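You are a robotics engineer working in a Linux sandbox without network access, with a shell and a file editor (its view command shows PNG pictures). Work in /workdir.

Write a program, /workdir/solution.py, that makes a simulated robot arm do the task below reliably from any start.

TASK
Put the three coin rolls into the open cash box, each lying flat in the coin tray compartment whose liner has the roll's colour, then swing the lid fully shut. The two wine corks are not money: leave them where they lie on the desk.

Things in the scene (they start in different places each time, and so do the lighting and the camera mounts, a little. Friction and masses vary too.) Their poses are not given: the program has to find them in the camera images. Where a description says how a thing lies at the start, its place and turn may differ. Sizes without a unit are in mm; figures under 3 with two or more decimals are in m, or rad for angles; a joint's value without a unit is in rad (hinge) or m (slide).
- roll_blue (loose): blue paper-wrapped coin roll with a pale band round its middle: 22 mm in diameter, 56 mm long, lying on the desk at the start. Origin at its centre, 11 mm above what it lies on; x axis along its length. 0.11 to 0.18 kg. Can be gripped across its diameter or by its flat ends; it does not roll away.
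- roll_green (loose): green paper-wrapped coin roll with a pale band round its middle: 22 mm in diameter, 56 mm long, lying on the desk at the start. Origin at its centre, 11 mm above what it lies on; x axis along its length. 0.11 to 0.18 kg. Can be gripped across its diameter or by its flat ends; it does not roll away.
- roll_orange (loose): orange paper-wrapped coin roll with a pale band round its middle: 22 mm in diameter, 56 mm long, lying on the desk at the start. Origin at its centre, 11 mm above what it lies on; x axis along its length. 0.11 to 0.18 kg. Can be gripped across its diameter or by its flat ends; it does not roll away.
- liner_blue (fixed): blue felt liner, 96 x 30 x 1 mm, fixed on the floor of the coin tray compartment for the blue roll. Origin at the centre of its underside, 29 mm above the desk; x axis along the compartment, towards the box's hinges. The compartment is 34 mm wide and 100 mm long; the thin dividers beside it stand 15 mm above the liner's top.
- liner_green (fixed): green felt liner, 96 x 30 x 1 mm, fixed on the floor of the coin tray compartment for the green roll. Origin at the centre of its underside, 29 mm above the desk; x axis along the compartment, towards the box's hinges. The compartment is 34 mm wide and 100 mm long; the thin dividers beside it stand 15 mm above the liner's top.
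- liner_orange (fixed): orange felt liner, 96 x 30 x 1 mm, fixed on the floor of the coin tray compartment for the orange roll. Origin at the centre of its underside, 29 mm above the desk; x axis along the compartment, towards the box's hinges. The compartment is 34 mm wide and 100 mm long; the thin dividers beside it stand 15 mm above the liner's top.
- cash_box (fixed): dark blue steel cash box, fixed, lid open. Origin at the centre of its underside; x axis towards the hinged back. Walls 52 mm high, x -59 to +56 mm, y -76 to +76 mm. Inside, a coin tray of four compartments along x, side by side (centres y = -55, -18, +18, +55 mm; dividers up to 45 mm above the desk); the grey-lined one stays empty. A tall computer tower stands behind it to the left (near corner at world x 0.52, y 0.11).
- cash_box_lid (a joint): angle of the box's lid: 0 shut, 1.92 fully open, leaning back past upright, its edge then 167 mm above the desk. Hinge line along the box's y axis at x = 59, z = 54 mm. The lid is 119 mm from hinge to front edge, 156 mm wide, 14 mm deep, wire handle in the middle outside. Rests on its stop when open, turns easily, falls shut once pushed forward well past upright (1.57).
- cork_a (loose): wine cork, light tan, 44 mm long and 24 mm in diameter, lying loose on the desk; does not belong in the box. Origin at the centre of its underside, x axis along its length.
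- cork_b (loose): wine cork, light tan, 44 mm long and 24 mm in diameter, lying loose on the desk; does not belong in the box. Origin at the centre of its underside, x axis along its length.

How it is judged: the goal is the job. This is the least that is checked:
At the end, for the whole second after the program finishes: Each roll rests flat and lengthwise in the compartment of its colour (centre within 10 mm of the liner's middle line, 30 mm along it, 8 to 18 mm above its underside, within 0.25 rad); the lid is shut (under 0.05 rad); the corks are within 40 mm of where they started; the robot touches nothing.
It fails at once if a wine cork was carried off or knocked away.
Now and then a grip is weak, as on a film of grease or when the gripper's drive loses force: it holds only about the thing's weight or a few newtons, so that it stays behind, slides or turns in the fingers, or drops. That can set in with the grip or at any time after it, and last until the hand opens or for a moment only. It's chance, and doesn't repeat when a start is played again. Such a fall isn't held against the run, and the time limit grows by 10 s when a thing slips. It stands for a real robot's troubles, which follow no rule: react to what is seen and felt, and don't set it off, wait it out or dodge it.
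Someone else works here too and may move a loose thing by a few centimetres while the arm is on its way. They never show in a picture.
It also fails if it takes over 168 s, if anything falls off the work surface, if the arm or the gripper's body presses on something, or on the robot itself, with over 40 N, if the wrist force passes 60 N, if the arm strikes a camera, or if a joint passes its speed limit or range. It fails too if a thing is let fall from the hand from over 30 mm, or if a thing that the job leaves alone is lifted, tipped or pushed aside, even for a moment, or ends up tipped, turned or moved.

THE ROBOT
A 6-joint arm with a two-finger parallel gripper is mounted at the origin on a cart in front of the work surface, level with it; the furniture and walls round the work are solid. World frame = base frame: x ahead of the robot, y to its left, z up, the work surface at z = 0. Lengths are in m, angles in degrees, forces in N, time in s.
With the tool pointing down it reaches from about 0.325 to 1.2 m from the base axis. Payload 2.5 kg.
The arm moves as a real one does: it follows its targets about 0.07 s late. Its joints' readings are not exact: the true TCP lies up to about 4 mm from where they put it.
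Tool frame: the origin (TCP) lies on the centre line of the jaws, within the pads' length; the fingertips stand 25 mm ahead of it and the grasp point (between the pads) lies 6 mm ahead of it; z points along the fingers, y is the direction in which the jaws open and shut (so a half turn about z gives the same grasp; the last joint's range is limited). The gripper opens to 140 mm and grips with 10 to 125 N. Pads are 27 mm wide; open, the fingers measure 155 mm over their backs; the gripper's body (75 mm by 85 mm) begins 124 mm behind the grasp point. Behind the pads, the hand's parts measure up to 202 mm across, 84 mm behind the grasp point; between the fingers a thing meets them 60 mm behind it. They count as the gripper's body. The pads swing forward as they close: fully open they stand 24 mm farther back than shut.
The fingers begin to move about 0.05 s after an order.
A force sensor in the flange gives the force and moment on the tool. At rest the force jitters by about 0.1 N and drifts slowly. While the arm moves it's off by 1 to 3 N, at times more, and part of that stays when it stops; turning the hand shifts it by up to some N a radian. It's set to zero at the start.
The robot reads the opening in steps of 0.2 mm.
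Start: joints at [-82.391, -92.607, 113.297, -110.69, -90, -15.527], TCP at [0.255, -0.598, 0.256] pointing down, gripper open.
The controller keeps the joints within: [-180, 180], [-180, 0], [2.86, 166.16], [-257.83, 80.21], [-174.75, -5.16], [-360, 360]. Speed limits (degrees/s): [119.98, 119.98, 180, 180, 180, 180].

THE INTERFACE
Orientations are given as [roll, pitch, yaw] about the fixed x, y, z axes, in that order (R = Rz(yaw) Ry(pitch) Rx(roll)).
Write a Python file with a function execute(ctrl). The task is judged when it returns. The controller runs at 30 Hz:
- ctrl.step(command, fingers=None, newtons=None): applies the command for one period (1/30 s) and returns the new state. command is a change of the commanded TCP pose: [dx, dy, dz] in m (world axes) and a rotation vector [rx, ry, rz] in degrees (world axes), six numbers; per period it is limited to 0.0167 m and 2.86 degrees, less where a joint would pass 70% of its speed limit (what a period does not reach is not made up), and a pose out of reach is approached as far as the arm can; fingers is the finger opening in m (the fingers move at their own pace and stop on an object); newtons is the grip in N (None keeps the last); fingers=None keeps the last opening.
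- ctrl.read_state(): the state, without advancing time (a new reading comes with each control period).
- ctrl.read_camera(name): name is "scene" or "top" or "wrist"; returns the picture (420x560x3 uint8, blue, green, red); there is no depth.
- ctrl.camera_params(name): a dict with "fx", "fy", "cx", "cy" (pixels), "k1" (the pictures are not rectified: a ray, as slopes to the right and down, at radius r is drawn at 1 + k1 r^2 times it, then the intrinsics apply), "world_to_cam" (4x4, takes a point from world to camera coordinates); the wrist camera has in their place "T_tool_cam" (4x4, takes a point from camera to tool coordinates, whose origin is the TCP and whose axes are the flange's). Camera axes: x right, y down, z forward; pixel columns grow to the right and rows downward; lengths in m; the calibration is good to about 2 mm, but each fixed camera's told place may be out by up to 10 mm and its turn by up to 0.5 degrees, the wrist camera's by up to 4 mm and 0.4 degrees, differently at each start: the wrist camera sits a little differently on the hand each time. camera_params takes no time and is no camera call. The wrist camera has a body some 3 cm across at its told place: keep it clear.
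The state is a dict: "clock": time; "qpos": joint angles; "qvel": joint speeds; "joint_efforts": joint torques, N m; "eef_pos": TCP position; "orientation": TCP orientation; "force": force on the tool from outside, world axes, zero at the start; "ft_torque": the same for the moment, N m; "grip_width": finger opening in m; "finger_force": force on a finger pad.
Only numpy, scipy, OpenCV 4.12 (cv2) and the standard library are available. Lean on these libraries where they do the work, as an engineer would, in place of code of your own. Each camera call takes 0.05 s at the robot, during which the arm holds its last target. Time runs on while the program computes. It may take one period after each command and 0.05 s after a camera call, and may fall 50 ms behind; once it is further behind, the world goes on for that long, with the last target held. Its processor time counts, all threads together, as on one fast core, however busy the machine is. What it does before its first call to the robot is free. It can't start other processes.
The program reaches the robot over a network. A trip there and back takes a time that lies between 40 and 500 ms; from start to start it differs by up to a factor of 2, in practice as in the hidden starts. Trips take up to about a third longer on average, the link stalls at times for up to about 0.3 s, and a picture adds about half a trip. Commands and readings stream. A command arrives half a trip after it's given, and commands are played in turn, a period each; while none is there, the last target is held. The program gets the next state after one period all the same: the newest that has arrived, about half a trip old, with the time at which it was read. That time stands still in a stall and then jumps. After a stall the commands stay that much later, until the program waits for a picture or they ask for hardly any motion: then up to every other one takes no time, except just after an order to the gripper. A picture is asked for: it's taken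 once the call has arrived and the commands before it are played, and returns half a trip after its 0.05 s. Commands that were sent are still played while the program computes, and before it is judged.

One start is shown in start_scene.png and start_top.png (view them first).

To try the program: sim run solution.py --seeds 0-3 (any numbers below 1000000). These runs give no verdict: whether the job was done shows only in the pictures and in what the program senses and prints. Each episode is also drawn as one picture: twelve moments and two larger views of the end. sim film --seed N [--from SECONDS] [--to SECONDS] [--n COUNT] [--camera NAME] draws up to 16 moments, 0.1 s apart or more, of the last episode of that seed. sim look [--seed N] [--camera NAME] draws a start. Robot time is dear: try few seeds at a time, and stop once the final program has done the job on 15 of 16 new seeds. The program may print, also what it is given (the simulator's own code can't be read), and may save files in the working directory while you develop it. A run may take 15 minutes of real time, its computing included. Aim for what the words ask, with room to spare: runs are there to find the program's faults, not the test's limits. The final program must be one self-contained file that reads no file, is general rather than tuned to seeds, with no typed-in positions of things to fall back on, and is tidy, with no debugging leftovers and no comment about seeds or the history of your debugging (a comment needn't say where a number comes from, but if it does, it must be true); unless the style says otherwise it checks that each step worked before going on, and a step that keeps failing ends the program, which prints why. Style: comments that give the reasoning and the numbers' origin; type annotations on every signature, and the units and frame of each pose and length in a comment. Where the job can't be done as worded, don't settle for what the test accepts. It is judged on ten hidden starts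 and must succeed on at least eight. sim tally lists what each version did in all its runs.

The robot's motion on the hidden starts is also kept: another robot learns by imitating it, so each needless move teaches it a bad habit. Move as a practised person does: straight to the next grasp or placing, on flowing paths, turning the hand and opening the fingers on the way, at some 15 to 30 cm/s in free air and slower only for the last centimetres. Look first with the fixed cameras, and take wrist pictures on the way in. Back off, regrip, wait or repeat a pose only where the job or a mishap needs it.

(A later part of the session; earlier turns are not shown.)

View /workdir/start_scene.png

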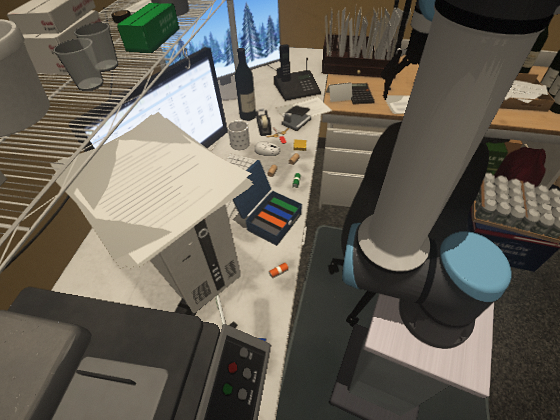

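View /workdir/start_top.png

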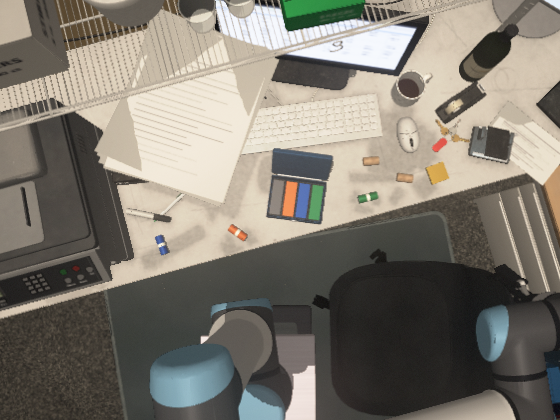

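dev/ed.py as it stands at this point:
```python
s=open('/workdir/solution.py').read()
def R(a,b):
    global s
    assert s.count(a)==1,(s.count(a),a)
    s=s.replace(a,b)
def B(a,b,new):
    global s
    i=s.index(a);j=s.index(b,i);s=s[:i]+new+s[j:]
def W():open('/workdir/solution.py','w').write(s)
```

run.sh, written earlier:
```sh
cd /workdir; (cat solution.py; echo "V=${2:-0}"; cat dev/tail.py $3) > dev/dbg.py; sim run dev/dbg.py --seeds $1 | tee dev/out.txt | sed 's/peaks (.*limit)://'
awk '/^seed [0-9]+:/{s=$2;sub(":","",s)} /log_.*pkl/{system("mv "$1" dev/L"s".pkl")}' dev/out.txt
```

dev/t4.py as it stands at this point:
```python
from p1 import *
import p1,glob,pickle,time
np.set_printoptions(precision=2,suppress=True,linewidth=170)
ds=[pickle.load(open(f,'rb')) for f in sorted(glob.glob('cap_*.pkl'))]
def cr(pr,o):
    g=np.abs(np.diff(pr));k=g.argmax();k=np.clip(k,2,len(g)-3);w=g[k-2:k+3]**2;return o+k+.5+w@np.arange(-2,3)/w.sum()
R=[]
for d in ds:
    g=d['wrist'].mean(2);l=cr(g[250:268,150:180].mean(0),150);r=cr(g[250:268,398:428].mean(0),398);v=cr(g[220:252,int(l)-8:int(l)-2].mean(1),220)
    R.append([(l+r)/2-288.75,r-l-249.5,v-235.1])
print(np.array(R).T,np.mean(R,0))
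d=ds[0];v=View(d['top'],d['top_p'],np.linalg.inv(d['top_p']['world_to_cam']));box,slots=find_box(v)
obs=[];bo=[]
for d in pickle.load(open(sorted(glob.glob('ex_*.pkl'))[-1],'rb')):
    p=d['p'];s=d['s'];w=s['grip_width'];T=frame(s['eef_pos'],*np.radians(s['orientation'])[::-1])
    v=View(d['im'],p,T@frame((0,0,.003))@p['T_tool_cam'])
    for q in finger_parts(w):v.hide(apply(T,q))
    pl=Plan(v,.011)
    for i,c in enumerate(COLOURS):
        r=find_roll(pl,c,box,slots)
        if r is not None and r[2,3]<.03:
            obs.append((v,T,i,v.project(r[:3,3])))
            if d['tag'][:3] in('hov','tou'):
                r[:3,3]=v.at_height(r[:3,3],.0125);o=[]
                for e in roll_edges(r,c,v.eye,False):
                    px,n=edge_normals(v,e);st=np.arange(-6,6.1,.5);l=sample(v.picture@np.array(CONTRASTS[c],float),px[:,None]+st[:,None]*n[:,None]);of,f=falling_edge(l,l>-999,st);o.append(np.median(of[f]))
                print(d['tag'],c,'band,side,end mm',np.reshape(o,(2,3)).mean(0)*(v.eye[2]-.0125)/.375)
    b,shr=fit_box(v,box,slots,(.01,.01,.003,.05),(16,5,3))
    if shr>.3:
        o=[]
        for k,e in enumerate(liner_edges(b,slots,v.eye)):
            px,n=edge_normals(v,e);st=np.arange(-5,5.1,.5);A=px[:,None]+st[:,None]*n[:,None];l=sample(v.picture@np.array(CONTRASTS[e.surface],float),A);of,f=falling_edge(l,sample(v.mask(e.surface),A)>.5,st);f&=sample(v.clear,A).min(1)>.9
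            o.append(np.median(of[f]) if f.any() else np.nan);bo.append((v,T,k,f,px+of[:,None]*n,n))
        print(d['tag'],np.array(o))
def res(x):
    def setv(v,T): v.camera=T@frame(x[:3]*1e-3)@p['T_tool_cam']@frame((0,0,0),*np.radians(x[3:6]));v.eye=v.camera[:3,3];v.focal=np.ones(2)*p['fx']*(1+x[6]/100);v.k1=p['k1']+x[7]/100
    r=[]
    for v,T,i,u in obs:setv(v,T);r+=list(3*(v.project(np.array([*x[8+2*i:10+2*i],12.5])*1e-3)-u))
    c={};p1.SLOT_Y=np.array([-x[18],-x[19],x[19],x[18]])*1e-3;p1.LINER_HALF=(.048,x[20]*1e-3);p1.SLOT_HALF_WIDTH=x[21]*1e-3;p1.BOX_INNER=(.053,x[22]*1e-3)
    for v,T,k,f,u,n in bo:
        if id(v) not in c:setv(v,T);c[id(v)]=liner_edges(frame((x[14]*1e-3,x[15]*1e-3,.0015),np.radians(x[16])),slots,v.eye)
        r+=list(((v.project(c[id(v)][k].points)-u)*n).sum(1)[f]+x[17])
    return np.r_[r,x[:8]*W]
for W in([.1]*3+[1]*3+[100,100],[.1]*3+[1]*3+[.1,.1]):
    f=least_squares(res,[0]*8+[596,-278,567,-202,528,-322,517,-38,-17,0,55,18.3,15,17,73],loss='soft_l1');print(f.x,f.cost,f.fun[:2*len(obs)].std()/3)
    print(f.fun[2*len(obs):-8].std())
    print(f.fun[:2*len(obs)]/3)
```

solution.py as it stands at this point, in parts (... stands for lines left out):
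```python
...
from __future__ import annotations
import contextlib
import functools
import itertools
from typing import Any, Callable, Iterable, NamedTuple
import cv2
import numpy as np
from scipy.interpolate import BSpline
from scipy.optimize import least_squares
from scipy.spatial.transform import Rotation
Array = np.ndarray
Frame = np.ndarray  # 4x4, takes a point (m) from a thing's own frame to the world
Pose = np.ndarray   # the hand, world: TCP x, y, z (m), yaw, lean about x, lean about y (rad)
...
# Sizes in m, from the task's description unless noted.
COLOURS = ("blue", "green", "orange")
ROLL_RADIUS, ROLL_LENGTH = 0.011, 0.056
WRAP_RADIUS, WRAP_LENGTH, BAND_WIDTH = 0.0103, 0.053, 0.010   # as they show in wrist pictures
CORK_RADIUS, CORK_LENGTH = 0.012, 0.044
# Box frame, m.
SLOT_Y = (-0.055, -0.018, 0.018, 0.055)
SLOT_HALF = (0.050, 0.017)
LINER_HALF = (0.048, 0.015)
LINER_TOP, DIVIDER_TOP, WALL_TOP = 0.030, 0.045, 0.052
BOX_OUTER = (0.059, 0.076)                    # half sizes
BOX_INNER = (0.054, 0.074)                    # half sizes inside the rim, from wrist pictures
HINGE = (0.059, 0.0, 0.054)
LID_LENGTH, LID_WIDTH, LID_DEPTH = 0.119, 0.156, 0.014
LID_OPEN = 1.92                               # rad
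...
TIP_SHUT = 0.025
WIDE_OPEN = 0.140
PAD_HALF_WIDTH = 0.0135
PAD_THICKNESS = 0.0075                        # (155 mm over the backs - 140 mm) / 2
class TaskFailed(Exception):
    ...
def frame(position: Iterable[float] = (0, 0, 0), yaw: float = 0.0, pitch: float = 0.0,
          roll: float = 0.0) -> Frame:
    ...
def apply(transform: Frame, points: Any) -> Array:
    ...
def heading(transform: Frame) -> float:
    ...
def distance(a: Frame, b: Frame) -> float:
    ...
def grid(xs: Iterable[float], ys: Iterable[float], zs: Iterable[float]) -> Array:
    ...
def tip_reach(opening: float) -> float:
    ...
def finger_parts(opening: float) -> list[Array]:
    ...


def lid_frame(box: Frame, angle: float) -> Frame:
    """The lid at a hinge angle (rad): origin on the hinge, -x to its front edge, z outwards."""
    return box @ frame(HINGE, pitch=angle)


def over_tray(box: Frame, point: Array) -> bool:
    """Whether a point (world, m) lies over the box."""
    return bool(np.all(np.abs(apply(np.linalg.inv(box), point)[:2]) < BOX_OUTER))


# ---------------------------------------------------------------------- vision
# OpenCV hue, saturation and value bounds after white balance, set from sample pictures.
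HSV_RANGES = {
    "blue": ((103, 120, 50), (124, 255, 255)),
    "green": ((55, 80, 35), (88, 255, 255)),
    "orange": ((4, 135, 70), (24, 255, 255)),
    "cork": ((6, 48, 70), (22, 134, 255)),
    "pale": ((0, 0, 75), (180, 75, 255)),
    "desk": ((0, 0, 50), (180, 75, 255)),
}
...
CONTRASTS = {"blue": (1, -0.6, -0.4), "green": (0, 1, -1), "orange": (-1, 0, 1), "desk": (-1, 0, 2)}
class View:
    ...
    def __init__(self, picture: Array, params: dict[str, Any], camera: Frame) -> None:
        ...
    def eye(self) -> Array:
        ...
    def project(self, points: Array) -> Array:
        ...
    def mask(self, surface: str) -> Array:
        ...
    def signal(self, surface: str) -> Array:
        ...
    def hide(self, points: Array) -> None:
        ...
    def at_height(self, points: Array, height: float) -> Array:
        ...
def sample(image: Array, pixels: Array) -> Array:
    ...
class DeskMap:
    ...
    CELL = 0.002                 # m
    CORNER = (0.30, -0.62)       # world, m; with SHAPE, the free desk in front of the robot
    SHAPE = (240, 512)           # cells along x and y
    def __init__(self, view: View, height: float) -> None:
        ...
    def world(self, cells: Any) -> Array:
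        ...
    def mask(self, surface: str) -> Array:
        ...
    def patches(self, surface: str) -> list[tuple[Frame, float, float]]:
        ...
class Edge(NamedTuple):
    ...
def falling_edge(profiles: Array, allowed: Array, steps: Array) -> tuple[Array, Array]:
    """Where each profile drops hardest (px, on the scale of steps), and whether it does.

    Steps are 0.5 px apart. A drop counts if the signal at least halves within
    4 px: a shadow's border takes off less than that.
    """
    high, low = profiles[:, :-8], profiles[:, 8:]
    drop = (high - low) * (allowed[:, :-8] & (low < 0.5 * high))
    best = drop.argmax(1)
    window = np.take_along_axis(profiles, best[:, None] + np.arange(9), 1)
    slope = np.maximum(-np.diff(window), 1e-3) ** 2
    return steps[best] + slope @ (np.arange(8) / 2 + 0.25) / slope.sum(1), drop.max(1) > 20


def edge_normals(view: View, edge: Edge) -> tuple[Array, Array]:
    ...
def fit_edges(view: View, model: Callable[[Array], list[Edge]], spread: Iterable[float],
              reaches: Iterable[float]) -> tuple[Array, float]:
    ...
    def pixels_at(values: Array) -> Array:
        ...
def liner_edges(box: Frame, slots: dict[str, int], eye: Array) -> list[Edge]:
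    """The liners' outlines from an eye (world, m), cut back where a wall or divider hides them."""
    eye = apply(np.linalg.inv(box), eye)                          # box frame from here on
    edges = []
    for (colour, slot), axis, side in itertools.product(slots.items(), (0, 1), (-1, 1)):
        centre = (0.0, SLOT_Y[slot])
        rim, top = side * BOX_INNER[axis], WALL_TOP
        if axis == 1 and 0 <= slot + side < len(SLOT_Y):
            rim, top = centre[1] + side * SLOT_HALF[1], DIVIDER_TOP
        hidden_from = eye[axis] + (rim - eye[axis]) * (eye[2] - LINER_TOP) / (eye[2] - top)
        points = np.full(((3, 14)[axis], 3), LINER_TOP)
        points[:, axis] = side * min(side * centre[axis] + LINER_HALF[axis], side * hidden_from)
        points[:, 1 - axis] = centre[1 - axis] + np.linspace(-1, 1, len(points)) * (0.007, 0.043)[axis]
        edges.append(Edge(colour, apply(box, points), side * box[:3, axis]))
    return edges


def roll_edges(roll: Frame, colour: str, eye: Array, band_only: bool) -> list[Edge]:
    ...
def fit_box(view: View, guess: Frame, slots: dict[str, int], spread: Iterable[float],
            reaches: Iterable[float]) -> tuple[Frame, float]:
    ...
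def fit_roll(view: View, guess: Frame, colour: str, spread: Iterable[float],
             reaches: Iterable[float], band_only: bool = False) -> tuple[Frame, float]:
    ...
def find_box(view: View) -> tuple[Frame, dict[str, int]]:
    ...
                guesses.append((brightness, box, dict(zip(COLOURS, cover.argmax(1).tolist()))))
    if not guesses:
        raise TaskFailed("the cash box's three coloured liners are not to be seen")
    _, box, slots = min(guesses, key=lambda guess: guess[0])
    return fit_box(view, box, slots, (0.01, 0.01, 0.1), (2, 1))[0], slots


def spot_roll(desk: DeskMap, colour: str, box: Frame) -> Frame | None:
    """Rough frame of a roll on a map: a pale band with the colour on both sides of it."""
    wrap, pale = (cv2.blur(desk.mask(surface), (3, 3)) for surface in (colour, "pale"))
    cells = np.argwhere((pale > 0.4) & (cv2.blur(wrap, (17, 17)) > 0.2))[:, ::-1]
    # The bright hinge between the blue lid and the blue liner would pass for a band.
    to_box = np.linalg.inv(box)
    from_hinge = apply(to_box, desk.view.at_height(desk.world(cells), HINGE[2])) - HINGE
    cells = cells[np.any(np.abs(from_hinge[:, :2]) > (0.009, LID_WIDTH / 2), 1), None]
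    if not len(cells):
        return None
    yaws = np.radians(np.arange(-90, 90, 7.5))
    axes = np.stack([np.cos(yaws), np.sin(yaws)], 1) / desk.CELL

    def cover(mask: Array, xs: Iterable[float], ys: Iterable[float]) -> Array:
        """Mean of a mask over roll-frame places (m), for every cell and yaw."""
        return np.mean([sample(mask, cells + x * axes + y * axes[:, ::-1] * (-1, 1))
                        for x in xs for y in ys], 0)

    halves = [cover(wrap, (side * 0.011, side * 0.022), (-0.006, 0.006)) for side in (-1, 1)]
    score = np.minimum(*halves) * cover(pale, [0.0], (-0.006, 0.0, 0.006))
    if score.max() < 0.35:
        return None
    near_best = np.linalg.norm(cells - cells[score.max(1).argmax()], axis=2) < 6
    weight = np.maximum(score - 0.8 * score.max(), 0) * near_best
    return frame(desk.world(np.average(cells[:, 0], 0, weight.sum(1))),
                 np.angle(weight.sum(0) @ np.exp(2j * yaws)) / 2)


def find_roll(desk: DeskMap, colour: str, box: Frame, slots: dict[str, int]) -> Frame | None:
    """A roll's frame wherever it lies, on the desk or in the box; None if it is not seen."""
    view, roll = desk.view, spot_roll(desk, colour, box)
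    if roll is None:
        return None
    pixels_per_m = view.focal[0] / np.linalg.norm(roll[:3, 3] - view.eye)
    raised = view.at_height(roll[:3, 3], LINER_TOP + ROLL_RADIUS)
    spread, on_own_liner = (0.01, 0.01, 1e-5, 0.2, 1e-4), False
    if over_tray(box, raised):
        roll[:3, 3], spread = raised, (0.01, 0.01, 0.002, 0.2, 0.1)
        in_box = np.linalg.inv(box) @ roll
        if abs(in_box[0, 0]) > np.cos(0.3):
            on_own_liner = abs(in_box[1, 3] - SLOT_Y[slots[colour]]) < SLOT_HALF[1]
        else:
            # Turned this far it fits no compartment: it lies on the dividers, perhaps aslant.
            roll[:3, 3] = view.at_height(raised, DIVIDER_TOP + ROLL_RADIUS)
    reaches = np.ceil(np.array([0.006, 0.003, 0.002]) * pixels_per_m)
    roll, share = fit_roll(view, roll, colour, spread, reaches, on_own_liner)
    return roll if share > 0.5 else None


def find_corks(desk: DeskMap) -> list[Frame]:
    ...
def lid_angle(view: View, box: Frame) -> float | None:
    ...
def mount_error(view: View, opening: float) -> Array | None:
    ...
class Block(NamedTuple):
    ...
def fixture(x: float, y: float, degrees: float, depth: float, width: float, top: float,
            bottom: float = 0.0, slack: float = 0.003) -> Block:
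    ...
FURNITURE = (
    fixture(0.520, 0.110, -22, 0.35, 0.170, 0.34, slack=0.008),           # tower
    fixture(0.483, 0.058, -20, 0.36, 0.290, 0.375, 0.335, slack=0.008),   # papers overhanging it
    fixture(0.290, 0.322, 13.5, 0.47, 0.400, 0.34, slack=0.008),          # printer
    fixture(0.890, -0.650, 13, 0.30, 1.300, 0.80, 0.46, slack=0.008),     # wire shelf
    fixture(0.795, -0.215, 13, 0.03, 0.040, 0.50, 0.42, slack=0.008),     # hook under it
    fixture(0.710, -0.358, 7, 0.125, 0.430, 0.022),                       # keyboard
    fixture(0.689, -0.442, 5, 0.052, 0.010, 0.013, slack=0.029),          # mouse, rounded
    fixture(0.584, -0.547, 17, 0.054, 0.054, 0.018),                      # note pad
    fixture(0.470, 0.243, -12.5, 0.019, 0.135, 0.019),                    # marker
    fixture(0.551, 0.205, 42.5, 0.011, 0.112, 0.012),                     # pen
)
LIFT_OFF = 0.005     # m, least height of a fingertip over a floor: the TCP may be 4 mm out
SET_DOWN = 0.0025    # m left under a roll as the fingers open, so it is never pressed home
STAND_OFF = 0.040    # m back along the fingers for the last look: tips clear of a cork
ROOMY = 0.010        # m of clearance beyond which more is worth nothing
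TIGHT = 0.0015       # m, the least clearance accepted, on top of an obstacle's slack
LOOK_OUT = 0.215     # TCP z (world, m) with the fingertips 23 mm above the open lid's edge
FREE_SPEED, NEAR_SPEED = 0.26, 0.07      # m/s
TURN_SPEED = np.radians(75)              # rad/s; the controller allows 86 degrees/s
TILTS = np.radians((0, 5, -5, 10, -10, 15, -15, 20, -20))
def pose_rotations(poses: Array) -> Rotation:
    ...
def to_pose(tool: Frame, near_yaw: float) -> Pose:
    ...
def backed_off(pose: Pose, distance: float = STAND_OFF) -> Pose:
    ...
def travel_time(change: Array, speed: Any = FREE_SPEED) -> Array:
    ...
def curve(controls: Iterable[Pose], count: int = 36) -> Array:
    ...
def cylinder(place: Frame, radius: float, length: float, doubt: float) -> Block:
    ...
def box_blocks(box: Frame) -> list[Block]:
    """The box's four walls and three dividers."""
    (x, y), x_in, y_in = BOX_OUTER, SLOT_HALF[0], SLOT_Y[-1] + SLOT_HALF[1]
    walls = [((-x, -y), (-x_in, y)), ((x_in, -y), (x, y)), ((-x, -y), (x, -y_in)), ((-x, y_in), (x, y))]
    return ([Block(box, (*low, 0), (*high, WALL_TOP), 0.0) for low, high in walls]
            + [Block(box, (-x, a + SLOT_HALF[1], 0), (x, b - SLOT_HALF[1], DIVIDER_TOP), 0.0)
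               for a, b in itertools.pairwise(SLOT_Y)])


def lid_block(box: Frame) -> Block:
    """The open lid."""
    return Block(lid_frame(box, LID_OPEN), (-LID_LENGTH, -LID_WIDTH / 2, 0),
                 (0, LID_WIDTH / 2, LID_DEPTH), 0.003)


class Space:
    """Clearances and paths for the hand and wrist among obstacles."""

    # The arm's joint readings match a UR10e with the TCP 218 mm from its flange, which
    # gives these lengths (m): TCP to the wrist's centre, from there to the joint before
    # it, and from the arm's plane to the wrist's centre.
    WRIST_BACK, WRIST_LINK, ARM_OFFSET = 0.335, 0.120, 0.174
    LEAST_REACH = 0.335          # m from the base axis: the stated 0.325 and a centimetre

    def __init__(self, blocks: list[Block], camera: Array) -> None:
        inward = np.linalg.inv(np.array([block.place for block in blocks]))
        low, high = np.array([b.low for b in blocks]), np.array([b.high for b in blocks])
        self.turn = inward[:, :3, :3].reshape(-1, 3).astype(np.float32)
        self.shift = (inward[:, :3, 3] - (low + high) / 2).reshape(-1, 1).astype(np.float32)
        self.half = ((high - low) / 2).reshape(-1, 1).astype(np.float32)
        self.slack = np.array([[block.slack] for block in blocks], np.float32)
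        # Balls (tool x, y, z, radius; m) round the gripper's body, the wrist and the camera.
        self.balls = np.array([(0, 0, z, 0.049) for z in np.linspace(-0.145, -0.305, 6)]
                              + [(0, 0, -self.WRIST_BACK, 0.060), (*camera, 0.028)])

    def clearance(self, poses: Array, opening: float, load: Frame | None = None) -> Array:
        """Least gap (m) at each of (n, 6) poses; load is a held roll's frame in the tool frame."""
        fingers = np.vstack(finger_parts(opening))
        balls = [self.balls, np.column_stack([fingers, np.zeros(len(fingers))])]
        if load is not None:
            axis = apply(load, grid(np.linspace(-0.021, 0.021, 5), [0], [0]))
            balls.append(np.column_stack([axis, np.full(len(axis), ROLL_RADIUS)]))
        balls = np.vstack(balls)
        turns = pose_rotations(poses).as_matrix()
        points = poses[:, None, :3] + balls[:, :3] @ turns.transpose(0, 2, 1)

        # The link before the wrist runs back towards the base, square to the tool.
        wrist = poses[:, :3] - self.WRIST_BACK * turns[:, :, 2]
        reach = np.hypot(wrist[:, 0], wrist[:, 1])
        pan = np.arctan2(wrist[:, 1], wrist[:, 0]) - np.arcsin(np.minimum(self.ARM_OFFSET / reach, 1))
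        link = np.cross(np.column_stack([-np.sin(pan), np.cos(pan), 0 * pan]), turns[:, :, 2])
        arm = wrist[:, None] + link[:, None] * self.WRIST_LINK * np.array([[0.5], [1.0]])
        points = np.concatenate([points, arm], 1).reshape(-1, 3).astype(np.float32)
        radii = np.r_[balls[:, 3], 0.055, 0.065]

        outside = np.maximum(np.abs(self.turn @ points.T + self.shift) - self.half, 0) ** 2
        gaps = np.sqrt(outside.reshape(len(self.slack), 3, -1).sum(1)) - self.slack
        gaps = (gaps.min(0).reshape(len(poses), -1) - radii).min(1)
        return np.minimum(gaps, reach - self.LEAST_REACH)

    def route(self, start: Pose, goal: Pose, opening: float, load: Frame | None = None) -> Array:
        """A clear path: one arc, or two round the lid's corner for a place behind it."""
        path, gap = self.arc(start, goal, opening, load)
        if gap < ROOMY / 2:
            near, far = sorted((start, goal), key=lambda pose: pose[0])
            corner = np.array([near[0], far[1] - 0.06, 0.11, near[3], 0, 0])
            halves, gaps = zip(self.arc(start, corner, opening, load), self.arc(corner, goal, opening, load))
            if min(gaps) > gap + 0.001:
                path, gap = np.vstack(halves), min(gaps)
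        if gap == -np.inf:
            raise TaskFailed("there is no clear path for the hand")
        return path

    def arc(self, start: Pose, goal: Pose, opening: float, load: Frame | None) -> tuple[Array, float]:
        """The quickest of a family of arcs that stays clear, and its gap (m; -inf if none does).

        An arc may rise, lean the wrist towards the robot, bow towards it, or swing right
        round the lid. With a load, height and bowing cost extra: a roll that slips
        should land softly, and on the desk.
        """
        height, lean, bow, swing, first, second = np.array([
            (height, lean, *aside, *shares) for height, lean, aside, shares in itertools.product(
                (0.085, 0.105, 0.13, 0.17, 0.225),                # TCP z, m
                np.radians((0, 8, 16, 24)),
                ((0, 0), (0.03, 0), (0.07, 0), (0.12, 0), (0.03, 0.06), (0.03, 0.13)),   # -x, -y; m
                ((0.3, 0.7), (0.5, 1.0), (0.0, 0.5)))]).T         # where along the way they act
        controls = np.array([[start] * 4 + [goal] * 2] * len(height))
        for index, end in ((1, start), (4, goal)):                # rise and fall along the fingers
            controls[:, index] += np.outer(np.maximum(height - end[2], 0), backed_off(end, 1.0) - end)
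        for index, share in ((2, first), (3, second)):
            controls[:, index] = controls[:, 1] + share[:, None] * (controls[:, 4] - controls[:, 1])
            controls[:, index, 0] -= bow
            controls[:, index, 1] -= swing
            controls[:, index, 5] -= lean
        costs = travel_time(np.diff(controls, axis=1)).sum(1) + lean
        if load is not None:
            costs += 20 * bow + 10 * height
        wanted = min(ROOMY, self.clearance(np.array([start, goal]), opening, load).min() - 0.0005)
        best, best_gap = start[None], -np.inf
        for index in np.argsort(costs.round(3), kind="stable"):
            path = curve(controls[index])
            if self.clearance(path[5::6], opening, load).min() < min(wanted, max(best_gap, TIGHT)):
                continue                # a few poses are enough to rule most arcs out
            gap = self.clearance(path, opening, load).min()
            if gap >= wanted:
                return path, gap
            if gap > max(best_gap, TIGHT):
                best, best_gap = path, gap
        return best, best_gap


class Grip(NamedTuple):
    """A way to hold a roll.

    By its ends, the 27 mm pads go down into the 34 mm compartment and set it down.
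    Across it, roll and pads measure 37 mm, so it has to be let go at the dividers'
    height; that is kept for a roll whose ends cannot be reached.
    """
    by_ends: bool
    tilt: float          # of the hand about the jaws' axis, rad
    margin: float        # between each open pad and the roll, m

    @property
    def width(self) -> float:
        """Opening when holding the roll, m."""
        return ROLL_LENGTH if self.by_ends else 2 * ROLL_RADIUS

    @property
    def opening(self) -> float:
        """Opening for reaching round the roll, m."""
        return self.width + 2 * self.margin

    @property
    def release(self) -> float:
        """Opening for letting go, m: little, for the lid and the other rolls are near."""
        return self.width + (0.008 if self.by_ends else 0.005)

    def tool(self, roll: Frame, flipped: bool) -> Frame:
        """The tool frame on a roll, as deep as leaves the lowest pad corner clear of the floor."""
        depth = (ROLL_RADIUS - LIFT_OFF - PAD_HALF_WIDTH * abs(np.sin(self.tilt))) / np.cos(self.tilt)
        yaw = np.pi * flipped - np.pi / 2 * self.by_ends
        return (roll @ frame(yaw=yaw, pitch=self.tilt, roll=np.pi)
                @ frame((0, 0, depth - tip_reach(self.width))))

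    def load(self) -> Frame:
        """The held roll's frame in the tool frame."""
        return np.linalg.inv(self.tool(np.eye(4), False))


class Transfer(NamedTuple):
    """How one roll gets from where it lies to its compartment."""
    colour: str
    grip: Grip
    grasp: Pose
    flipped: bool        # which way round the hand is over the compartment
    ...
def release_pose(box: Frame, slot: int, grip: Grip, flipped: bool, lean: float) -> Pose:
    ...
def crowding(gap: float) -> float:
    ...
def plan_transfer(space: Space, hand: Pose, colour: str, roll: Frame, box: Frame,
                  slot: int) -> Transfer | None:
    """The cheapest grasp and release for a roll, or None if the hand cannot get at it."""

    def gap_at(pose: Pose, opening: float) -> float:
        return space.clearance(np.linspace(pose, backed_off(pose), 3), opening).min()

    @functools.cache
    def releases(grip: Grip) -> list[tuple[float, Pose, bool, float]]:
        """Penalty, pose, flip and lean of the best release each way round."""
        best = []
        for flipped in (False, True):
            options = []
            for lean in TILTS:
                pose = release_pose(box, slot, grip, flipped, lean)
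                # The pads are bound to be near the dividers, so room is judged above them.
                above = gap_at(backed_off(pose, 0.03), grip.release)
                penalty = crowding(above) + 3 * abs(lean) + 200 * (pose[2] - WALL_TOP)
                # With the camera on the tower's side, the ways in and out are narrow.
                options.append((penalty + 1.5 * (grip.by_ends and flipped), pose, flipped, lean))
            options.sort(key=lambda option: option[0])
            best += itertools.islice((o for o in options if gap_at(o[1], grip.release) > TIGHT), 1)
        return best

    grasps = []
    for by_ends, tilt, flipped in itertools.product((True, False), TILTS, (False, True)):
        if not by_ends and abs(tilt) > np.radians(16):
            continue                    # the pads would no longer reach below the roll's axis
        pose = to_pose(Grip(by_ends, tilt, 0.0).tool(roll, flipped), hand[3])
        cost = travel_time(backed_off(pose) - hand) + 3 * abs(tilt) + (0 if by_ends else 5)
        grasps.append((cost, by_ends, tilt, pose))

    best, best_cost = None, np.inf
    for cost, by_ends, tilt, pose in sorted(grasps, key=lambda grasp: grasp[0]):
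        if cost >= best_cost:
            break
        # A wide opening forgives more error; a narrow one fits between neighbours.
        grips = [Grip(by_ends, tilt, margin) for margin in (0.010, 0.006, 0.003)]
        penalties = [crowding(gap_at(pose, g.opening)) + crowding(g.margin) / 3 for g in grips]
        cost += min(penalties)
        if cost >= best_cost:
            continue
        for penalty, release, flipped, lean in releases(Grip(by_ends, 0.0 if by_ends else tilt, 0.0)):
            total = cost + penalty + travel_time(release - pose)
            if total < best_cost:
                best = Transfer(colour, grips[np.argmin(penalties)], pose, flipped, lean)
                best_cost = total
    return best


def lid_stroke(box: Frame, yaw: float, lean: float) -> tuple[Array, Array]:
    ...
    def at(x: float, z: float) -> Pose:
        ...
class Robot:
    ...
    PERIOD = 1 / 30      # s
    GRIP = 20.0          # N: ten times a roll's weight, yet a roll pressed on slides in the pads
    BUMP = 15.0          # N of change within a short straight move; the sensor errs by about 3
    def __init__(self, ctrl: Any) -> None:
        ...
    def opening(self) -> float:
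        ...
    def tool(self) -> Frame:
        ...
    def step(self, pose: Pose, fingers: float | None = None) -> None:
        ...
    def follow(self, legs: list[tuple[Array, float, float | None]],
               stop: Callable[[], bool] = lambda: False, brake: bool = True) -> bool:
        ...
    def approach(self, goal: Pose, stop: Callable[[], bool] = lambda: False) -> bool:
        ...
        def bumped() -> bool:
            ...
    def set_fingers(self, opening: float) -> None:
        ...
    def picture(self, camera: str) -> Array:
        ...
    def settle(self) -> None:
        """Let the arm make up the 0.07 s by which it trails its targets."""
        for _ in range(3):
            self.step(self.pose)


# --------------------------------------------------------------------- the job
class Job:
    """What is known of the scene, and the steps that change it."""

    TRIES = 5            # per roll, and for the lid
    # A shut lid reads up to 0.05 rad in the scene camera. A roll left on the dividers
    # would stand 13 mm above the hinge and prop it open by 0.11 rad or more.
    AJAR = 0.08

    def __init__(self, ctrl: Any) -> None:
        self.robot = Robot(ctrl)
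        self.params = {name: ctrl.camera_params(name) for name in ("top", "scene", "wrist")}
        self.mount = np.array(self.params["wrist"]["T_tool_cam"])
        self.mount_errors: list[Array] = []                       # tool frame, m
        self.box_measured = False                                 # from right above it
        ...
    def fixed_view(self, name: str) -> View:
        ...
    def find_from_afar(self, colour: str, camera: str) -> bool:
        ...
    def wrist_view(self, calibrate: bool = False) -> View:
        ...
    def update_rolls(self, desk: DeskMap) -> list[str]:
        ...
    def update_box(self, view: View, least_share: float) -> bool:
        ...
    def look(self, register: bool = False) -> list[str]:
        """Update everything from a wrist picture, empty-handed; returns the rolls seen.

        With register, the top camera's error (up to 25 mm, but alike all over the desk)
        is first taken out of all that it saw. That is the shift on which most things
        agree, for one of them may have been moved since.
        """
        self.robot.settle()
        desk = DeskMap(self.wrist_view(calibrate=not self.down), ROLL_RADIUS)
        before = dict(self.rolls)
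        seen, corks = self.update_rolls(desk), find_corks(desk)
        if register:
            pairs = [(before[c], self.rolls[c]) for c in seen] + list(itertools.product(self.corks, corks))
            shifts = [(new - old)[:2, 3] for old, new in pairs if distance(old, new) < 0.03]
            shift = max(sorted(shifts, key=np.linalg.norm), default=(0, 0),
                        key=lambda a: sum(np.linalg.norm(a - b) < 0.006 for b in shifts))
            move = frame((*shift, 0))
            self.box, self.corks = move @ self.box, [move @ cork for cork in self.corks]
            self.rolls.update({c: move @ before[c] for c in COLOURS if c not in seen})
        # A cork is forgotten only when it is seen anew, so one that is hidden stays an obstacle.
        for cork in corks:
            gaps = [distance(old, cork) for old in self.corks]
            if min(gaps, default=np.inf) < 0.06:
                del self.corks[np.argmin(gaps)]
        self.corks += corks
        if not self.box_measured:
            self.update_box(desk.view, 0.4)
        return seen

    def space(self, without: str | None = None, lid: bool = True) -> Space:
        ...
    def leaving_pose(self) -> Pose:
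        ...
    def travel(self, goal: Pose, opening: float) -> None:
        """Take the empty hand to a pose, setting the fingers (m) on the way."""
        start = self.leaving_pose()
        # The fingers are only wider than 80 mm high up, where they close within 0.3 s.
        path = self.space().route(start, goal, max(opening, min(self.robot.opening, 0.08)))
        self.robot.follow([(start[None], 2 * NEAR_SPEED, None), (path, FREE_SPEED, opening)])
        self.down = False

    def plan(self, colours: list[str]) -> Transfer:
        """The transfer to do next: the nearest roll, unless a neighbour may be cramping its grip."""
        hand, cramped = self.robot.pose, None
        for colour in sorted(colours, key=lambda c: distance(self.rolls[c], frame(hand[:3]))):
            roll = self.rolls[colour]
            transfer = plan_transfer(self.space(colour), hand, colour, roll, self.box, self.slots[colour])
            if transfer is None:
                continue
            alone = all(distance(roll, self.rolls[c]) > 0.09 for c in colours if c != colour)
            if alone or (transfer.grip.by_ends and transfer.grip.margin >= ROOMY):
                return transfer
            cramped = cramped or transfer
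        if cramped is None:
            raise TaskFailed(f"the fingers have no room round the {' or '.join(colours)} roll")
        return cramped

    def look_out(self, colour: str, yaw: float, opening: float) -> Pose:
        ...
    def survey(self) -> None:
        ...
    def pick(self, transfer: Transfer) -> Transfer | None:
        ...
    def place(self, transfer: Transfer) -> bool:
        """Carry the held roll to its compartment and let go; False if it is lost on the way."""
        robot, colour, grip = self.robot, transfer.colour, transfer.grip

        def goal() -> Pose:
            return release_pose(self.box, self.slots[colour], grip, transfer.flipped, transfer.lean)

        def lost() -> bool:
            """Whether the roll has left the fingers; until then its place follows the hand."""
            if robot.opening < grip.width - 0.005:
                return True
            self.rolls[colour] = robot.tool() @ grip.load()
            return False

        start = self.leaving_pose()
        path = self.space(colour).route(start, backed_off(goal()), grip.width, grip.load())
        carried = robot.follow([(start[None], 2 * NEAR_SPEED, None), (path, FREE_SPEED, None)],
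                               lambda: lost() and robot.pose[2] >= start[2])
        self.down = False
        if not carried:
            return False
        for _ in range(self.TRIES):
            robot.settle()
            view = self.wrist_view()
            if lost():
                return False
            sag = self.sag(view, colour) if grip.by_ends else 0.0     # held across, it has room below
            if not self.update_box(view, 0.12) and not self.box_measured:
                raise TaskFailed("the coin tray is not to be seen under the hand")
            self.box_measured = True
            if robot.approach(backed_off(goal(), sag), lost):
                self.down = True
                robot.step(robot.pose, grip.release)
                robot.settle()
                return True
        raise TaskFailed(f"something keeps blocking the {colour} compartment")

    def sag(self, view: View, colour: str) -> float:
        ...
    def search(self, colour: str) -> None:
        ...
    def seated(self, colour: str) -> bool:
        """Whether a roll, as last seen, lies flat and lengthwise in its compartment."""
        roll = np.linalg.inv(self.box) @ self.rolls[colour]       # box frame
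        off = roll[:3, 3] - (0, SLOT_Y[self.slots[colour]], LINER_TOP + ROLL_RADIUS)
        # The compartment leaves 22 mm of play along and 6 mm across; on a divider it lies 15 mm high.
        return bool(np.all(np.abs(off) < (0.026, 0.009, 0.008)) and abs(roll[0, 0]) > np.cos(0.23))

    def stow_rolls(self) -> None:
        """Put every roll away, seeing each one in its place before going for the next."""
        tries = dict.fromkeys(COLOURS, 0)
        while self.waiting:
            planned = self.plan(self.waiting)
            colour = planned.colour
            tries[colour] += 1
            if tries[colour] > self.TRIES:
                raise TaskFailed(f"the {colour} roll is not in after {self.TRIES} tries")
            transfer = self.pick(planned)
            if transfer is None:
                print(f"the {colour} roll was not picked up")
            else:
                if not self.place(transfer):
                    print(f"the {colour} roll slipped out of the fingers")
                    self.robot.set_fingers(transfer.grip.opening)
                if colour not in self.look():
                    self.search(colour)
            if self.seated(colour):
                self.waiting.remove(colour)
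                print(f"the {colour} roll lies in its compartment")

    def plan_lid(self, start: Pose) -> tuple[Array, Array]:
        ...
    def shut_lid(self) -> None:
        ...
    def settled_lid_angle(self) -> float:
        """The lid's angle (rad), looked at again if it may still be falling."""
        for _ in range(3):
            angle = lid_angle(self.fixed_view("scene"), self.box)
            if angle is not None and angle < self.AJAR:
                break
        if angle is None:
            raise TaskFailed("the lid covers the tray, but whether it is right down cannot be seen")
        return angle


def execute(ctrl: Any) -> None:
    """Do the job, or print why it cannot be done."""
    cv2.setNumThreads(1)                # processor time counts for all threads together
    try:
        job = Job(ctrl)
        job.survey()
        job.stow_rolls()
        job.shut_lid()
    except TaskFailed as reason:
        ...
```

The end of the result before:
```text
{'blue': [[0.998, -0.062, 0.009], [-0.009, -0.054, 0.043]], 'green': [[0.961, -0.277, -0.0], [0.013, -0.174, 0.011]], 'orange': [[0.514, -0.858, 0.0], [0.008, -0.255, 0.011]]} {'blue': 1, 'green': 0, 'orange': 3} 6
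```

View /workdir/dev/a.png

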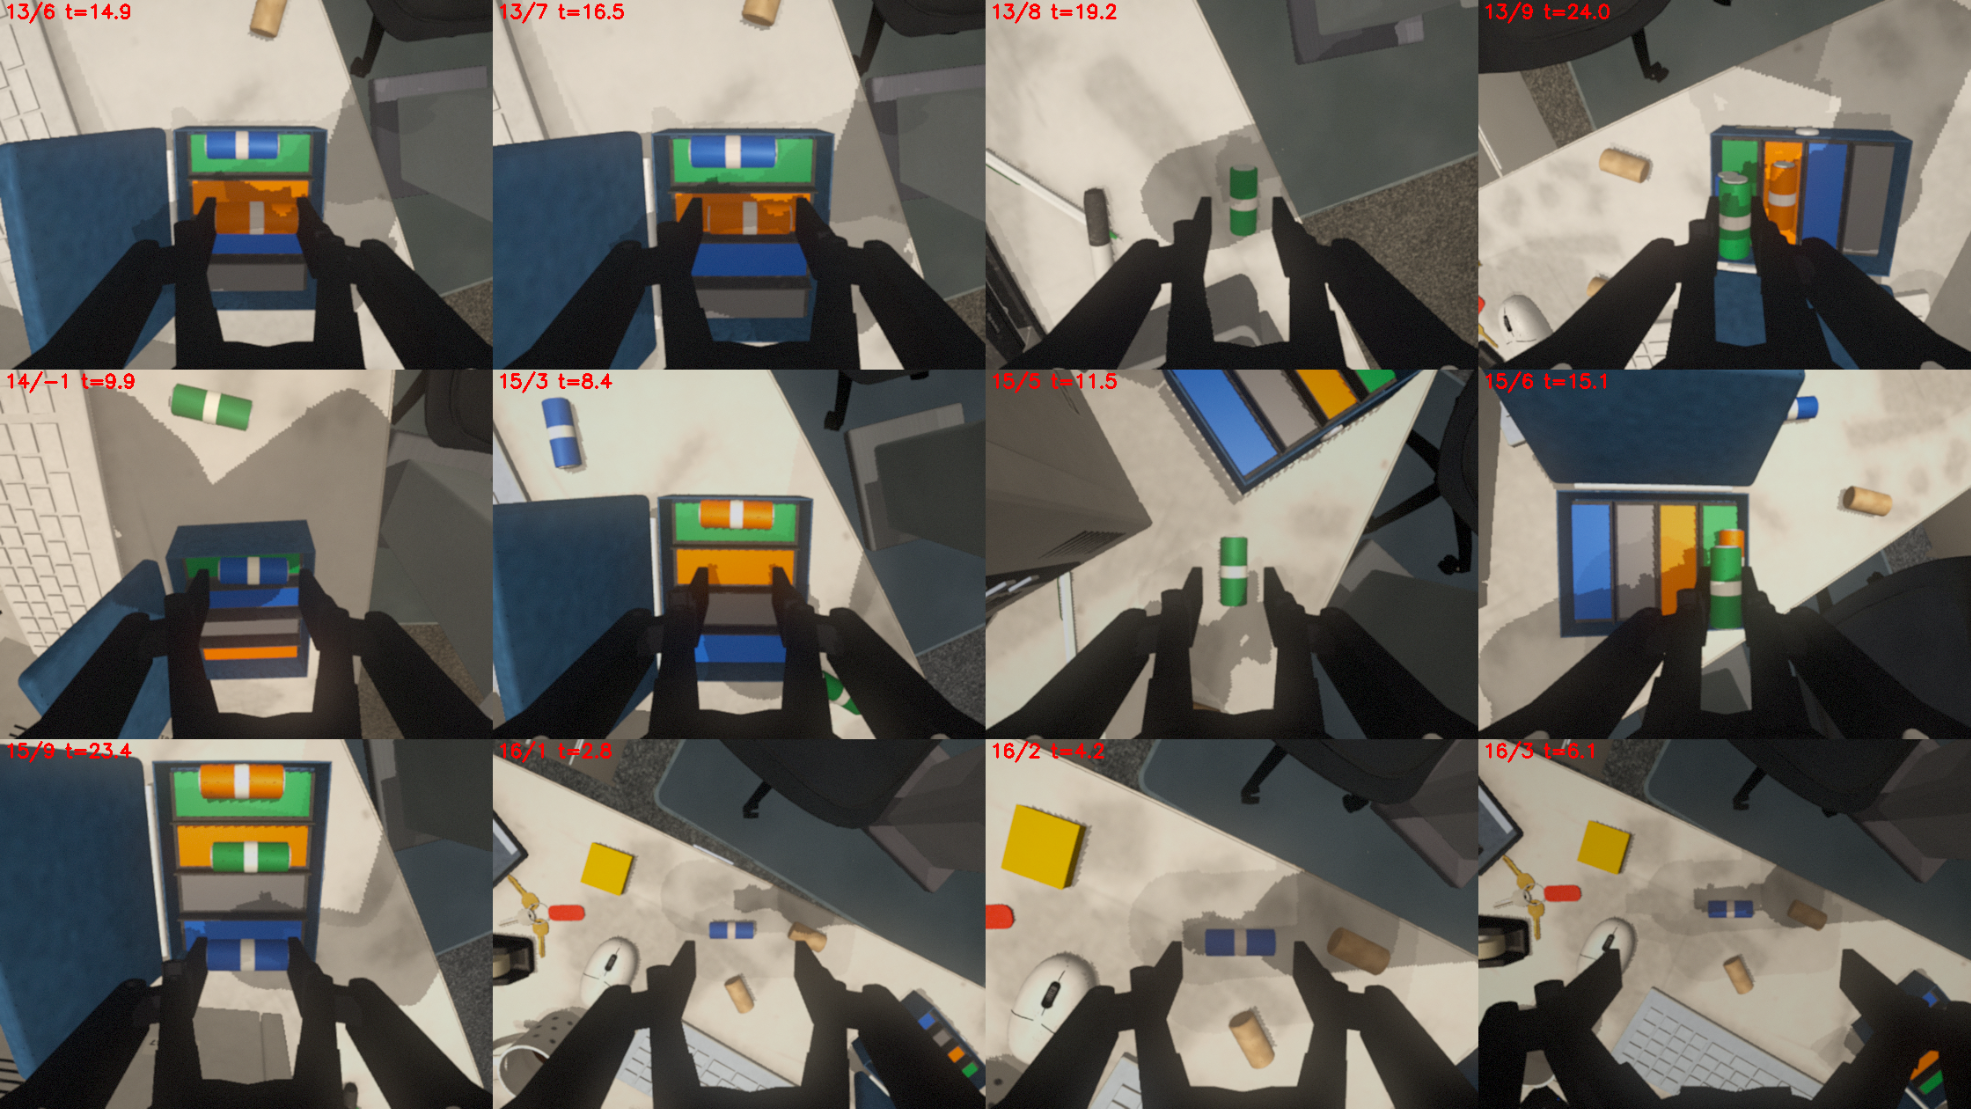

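```bash
cd /workdir/dev; cat > rp.py <<'E'
import sys;sys.path.insert(0,'/workdir')
from solution import *
import pickle,glob,collections
cv2.setNumThreads(1);N=collections.Counter();g=np.random.default_rng(0)
for f in sorted(glob.glob('L*.pkl')):
  for i,d in enumerate(pickle.load(open(f,'rb'))['pics']):
    if d['n']!='wrist' or 'job' not in d or d['s']['finger_force']>3 or not d['job'][4]:continue
    box,slots,rolls,corks,me=d['job'];st=d['s'];T=frame(st['eef_pos'],*np.radians(st['orientation'])[::-1])
    for nm,im in(('raw',d['im']),('dark',np.clip(d['im']*np.array([.55,.58,.62])+[10,11,13]+g.normal(0,2,d['im'].shape),0,255).astype('u1'))):
        v=View(im,d['p'],T@frame(np.median(me,0))@d['p']['T_tool_cam'])
        for q in finger_parts(st['grip_width']):v.hide(apply(T,q))
        m=DeskMap(v,.011)
        for c in COLOURS:
            r=find_roll(m,c,box,slots);near=distance(rolls[c],T)<.03
            if near:
                N[nm,r is not None]+=1
                if r is None:print(f,i,nm,c,'missed',[cv2.blur(v.hsv,(3,3))[tuple(v.project(apply(rolls[c],[x,0,.005])).astype(int)[::-1])].tolist() for x in(.015,0)])
            if r is not None and distance(r,rolls[c])>(.002 if near else .012):print(f,i,nm,c,'off',round(distance(r,rolls[c])*1e3),near)
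print(N)
E
python3 rp.py | tail -40
```

```text
L10.pkl 5 dark blue missed [[109, 181, 62], [55, 17, 72]]
L13.pkl 10 raw blue missed [[70, 179, 98], [18, 10, 145]]
L13.pkl 10 dark blue missed [[70, 146, 63], [32, 12, 90]]
L15.pkl 7 raw orange missed [[70, 155, 160], [99, 43, 199]]
L15.pkl 7 dark green off 3 True
L15.pkl 7 dark orange missed [[70, 138, 97], [103, 39, 119]]
L15.pkl 10 raw green off 46 False
L15.pkl 10 dark green off 46 False
L16.pkl 2 raw blue missed [[114, 118, 95], [7, 19, 120]]
L16.pkl 2 dark blue missed [[115, 100, 62], [82, 20, 76]]
L16.pkl 3 dark blue missed [[115, 93, 52], [79, 22, 73]]
L16.pkl 4 raw blue missed [[114, 118, 96], [8, 18, 123]]
L16.pkl 4 dark blue missed [[114, 100, 62], [31, 20, 78]]
L16.pkl 5 dark blue missed [[115, 94, 53], [49, 26, 73]]
L16.pkl 6 raw blue missed [[113, 120, 96], [9, 20, 124]]
L16.pkl 6 dark blue missed [[114, 98, 62], [81, 19, 78]]
L16.pkl 7 dark blue missed [[116, 87, 52], [66, 23, 72]]
L16.pkl 8 raw blue missed [[113, 121, 95], [8, 19, 124]]
L16.pkl 8 dark blue missed [[115, 101, 62], [86, 23, 79]]
L16.pkl 9 dark blue missed [[118, 89, 53], [7, 25, 73]]
L16.pkl 10 raw blue missed [[114, 121, 95], [8, 19, 124]]
L16.pkl 10 dark blue missed [[114, 100, 62], [47, 21, 78]]
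L16.pkl 11 dark blue missed [[115, 88, 53], [15, 24, 72]]
L2.pkl 5 dark blue missed [[110, 187, 56], [64, 14, 69]]
L2.pkl 8 dark orange missed [[13, 220, 65], [42, 55, 64]]
L5.pkl 10 dark orange missed [[14, 229, 84], [11, 24, 88]]
L7.pkl 2 dark green missed [[71, 165, 41], [69, 23, 73]]
L7.pkl 7 dark orange missed [[14, 218, 68], [81, 16, 74]]
L7.pkl 8 dark blue missed [[111, 169, 51], [44, 22, 68]]
L9.pkl 8 dark blue missed [[118, 124, 74], [47, 15, 95]]
Counter({('raw', True): 114, ('dark', True): 101, ('dark', False): 20, ('raw', False): 7})
```

```bash
cd /workdir/dev; python3 - <<'E'
from ed import *
R("(103, 120, 50), (124,","(104, 85, 38), (128,");R("(55, 80, 35)","(52, 70, 25)");R("(4, 135, 70)","(4, 135, 45)");R("(6, 48, 70)","(6, 48, 50)");R('"pale": ((0, 0, 75), (180, 75, 255))','"pale": ((0, 0, 56), (180, 80, 255))')
R("drop.max(1) > 20","drop.max(1) > 12")
R('''def spot_roll(desk: DeskMap, colour: str, box: Frame) -> Frame | None:
    """Rough frame of a roll on a map: a pale band with the colour on both sides of it."""''','''def spot_rolls(desk: DeskMap, colour: str, box: Frame) -> Iterator[Frame]:
    """Rough frames of what may be a roll, best first: a pale band with the colour on both sides."""''')
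R("    if not len(cells):\n        return None","    if not len(cells):\n        return")
B("    if score.max() < 0.35","    pixels_per_m =",'''    for _ in range(3):
        if score.max() < 0.35:
            return
        near_best = np.linalg.norm(cells - cells[score.max(1).argmax()], axis=2) < 8
        weight = np.maximum(score - 0.8 * score.max(), 0) * near_best
        yield frame(desk.world(np.average(cells[:, 0], 0, weight.sum(1))),
                    np.angle(weight.sum(0) @ np.exp(2j * yaws)) / 2)
        score = score * ~near_best


def find_roll(desk: DeskMap, colour: str, box: Frame, slots: dict[str, int]) -> Frame | None:
    """A roll's frame wherever it lies, on the desk or in the box; None if it is not seen."""
    fits = (confirm_roll(desk.view, spot, colour, box, slots) for spot in spot_rolls(desk, colour, box))
    return next((roll for roll in fits if roll is not None), None)


def confirm_roll(view: View, roll: Frame, colour: str, box: Frame, slots: dict[str, int]) -> Frame | None:
    """A rough roll frame made exact, or None if a roll's outline is not there."""
''')
R("def over_tray(",'''def compartment_of(box: Frame, roll: Frame) -> int | None:
    """The compartment in which a roll lies flat and lengthwise, if any."""
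    roll = np.linalg.inv(box) @ roll                              # box frame
    slot = int(np.argmin(np.abs(roll[1, 3] - SLOT_Y)))
    off = roll[:3, 3] - (0, SLOT_Y[slot], LINER_TOP + ROLL_RADIUS)
    # There is up to 26 mm of play along and 8 mm across; on a divider it lies 15 mm high.
    inside = np.all(np.abs(off) < (0.028, 0.010, 0.007)) and abs(roll[0, 0]) > np.cos(0.23)
    return slot if inside else None


def over_tray(''')
B("        roll = np.linalg.inv(self.box) @ self.rolls[colour]","\n    def stow_rolls","        return compartment_of(self.box, self.rolls[colour]) == self.slots[colour]\n")
R("(x, y), x_in, y_in = BOX_OUTER, SLOT_HALF[0], SLOT_Y[-1] + SLOT_HALF[1]","(x, y), (x_in, y_in) = BOX_OUTER, BOX_INNER")
R("(*high, WALL_TOP), 0.0)","(*high, WALL_TOP), 0.0015)")
R("SLOT_HALF = (0.050, 0.017)","SLOT_HALF_WIDTH = 0.017");import ed;ed.s=ed.s.replace("SLOT_HALF[1]","SLOT_HALF_WIDTH")
R("TIGHT = ","OFF_CENTRE = 0.001   # m of the pads' 3.5 mm of play in a compartment that may be used up\nTIGHT = ")
R("    flipped: bool        # which way","    aside: float         # tool x of the roll's centre in the pads, m\n    flipped: bool        # which way")
R('''    grasps = []
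    for by_ends, tilt, flipped in itertools.product((True, False), TILTS, (False, True)):''','''    aim, kinds, judged_from = roll, (True, False), 0.0
    strayed_to = compartment_of(box, roll)
    if strayed_to is not None:
        # It has fallen into the wrong compartment, whose middle the pads have to keep to.
        x, y, _ = apply(np.linalg.inv(box), roll[:3, 3])          # box frame, m
        y = SLOT_Y[strayed_to] + np.clip(y - SLOT_Y[strayed_to], -OFF_CENTRE, OFF_CENTRE)
        aim, kinds, judged_from = box @ frame((x, y, LINER_TOP + ROLL_RADIUS)), (True,), 0.03

    def cramp(pose: Pose, grip: Grip) -> float:
        """Penalty (s): a wide opening forgives more error, a narrow one fits between neighbours."""
        if gap_at(pose, grip.opening) < TIGHT:
            return np.inf
        return crowding(gap_at(backed_off(pose, judged_from), grip.opening)) + crowding(grip.margin) / 3

    grasps = []
    for by_ends, tilt, flipped in itertools.product(kinds, TILTS, (False, True)):''')
R("0.0).tool(roll, flipped), hand[3])","0.0).tool(aim, flipped), hand[3])")
R("        # A wide opening forgives more error; a narrow one fits between neighbours.\n","")
R("[crowding(gap_at(pose, g.opening)) + crowding(g.margin) / 3 for g in grips]","[cramp(pose, grip) for grip in grips]")
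R("                best = Transfer(colour, grips[np.argmin(penalties)], pose, flipped, lean)","""                aside = pose_rotations(pose[None]).inv().apply((roll - aim)[:3, 3] * (1, 1, 0))[0, 0]
                best = Transfer(colour, grips[np.argmin(penalties)], pose, aside, flipped, lean)""")
R('''            return release_pose(self.box, self.slots[colour], grip, transfer.flipped, transfer.lean)
''','''            """The release pose, shifted a little for a roll that is not in the pads' middle."""
            pose = release_pose(self.box, self.slots[colour], grip, transfer.flipped, transfer.lean)
            shift = (np.clip(transfer.aside, -OFF_CENTRE, OFF_CENTRE), 0, 0)
            pose[:3] -= pose_rotations(pose[None]).apply(shift)[0]
            return pose
''')
R("transfer.colour, transfer.grip\n\n","transfer.colour, transfer.grip\n        load = frame((transfer.aside, 0, 0)) @ grip.load()        # the roll in the tool frame\n\n")
R("robot.tool() @ grip.load()","robot.tool() @ load");R("grip.width, grip.load())","grip.width, load)")
R('''            roll = self.rolls[colour]
            transfer = plan_t''','''            if self.occupied(colour):
                continue
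            roll = self.rolls[colour]
            transfer = plan_t''')
R("    def plan(self",'''    def occupied(self, colour: str) -> bool:
        """Whether another roll has fallen into or across a roll's compartment."""
        axis = grid(np.linspace(-0.02, 0.02, 5), [0], [0])        # roll frame, m
        points = np.vstack([apply(np.linalg.inv(self.box) @ roll, axis)
                            for other, roll in self.rolls.items() if other != colour])
        off = np.abs(points[:, :2] - (0, SLOT_Y[self.slots[colour]]))
        return bool(np.all(off < (BOX_INNER[0], SLOT_HALF_WIDTH + 0.004), 1).any())

    def plan(self''')
R('''f"the fingers have no room round the {' or '.join(colours)} roll")''','''f"there is no room to grip or to place the {' or '.join(colours)} roll")''')
R("        if not self.box_measured:\n            self.update_box(desk.view, 0.4)\n","""        if over_tray(self.box, self.robot.pose[:3]) and not self.down:
            self.box_measured |= self.update_box(desk.view, 0.12)
        elif not self.box_measured:
            self.update_box(desk.view, 0.4)
""")
W()
E
python3 rp.py | tail -30;  bash run.sh 13-16 0 dev/drop.py| grep -v "lies in its\|log_\|drawn"
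```

```text
L13.pkl 10 raw blue missed [[70, 179, 98], [18, 10, 145]]
L13.pkl 10 dark blue missed [[70, 146, 63], [32, 12, 90]]
L15.pkl 7 raw orange missed [[70, 155, 160], [99, 43, 199]]
L15.pkl 7 dark orange missed [[70, 138, 97], [103, 39, 119]]
L15.pkl 10 raw green off 46 False
L15.pkl 10 dark green off 46 False
L16.pkl 2 raw blue off 3 True
L16.pkl 2 dark blue off 3 True
Counter({('raw', True): 119, ('dark', True): 119, ('raw', False): 2, ('dark', False): 2})
seed 13: ran (36.44 s, 0.64 s of it while the program computed)
   {'wrist_N': 5.36, 'joint_speed': 0.32}; upsets: ['roll_blue was moved 32 mm at 1.9 s']
  printed:
    DROP blue [ 0.005 -0.056  0.096] 0.018
    the blue roll slipped out of the fingers
    15.1 look ['blue(-4.2 -2.0 40.7 y-5.6 p0.6)'] 2 [-2.  -1.5  3.9]
    22.4 look ['orange(-4.1 0.9 41.4 y-0.0 p0.4)'] 2 [-2.  -1.5  3.9]
    22.4 plan green False 5 0.01 -10
    25.2 plan green False 5 0.01 -10
    31.3 look ['green(-2.6 -5.0 41.0 y4.0 p0.8)'] 2 [-2.3 -1.5  5.2]
    35.0 settled_lid_angle 0.0013384184814563625
    the lid is shut
seed 14: ran (32.55 s, 0.6 s of it while the program computed)
   {'wrist_N': 4.65, 'joint_speed': 0.32}
  printed:
    DROP blue [-0.017 -0.06   0.097] -0.018
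    the blue roll slipped out of the fingers
    13.6 look ['blue(-4.1 3.0 41.3 y-5.3 p0.6)'] 2 [ 0.  -0.2  1.8]
    19.8 look ['green(-4.5 0.2 41.1 y-0.4 p0.0)'] 2 [-0.2  0.1  2.4]
    27.2 look ['orange(-4.5 -0.2 41.4 y-0.1 p-0.0)'] 2 [0.  0.2 1.4]
    31.1 settled_lid_angle 0.0025744479889279865
    the lid is shut
seed 15: ran (35.44 s, 0.66 s of it while the program computed)
   {'wrist_N': 5.49, 'joint_speed': 0.41}
  printed:
    DROP orange [ 0.007 -0.061  0.098] -0.018
    the orange roll slipped out of the fingers
    14.4 look ['orange(-4.5 -4.8 40.7 y-1.8 p0.0)'] 3 [-1.9  4.5  4.5]
    21.4 look ['green(-4.4 -1.6 41.0 y0.1 p0.1)'] 3 [-2.   4.6  5.1]
    30.1 look ['blue(-4.1 -0.2 41.3 y0.3 p0.3)'] 3 [-1.9  4.6  4.7]
    34.0 settled_lid_angle 0.002930819853019587
    the lid is shut
seed 16: ran (36.35 s, 0.7 s of it while the program computed)
   {'wrist_N': 4.45, 'joint_speed': 0.45}; upsets: ['roll_blue was moved 20 mm at 1.7 s']
  printed:
    9.3 look ['blue(-4.5 -0.1 40.6 y0.2 p-0.3)'] 2 [0.5 1.3 4. ]
    DROP orange [-0.116  0.059  0.086] 0.018
    the orange roll slipped out of the fingers
    15.3 look [] 2 [0.6 1.3 4. ]
    17.1 search None
    23.4 look ['orange(-4.2 1.1 41.3 y-0.2 p0.4)'] 2 [0.4 1.3 3.5]
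    31.1 look ['green(-4.5 0.4 41.6 y0.8 p0.2)'] 2 [0.5 1.3 4. ]
    34.9 settled_lid_angle 0.014385254383762754
    the lid is shut
4 run
```

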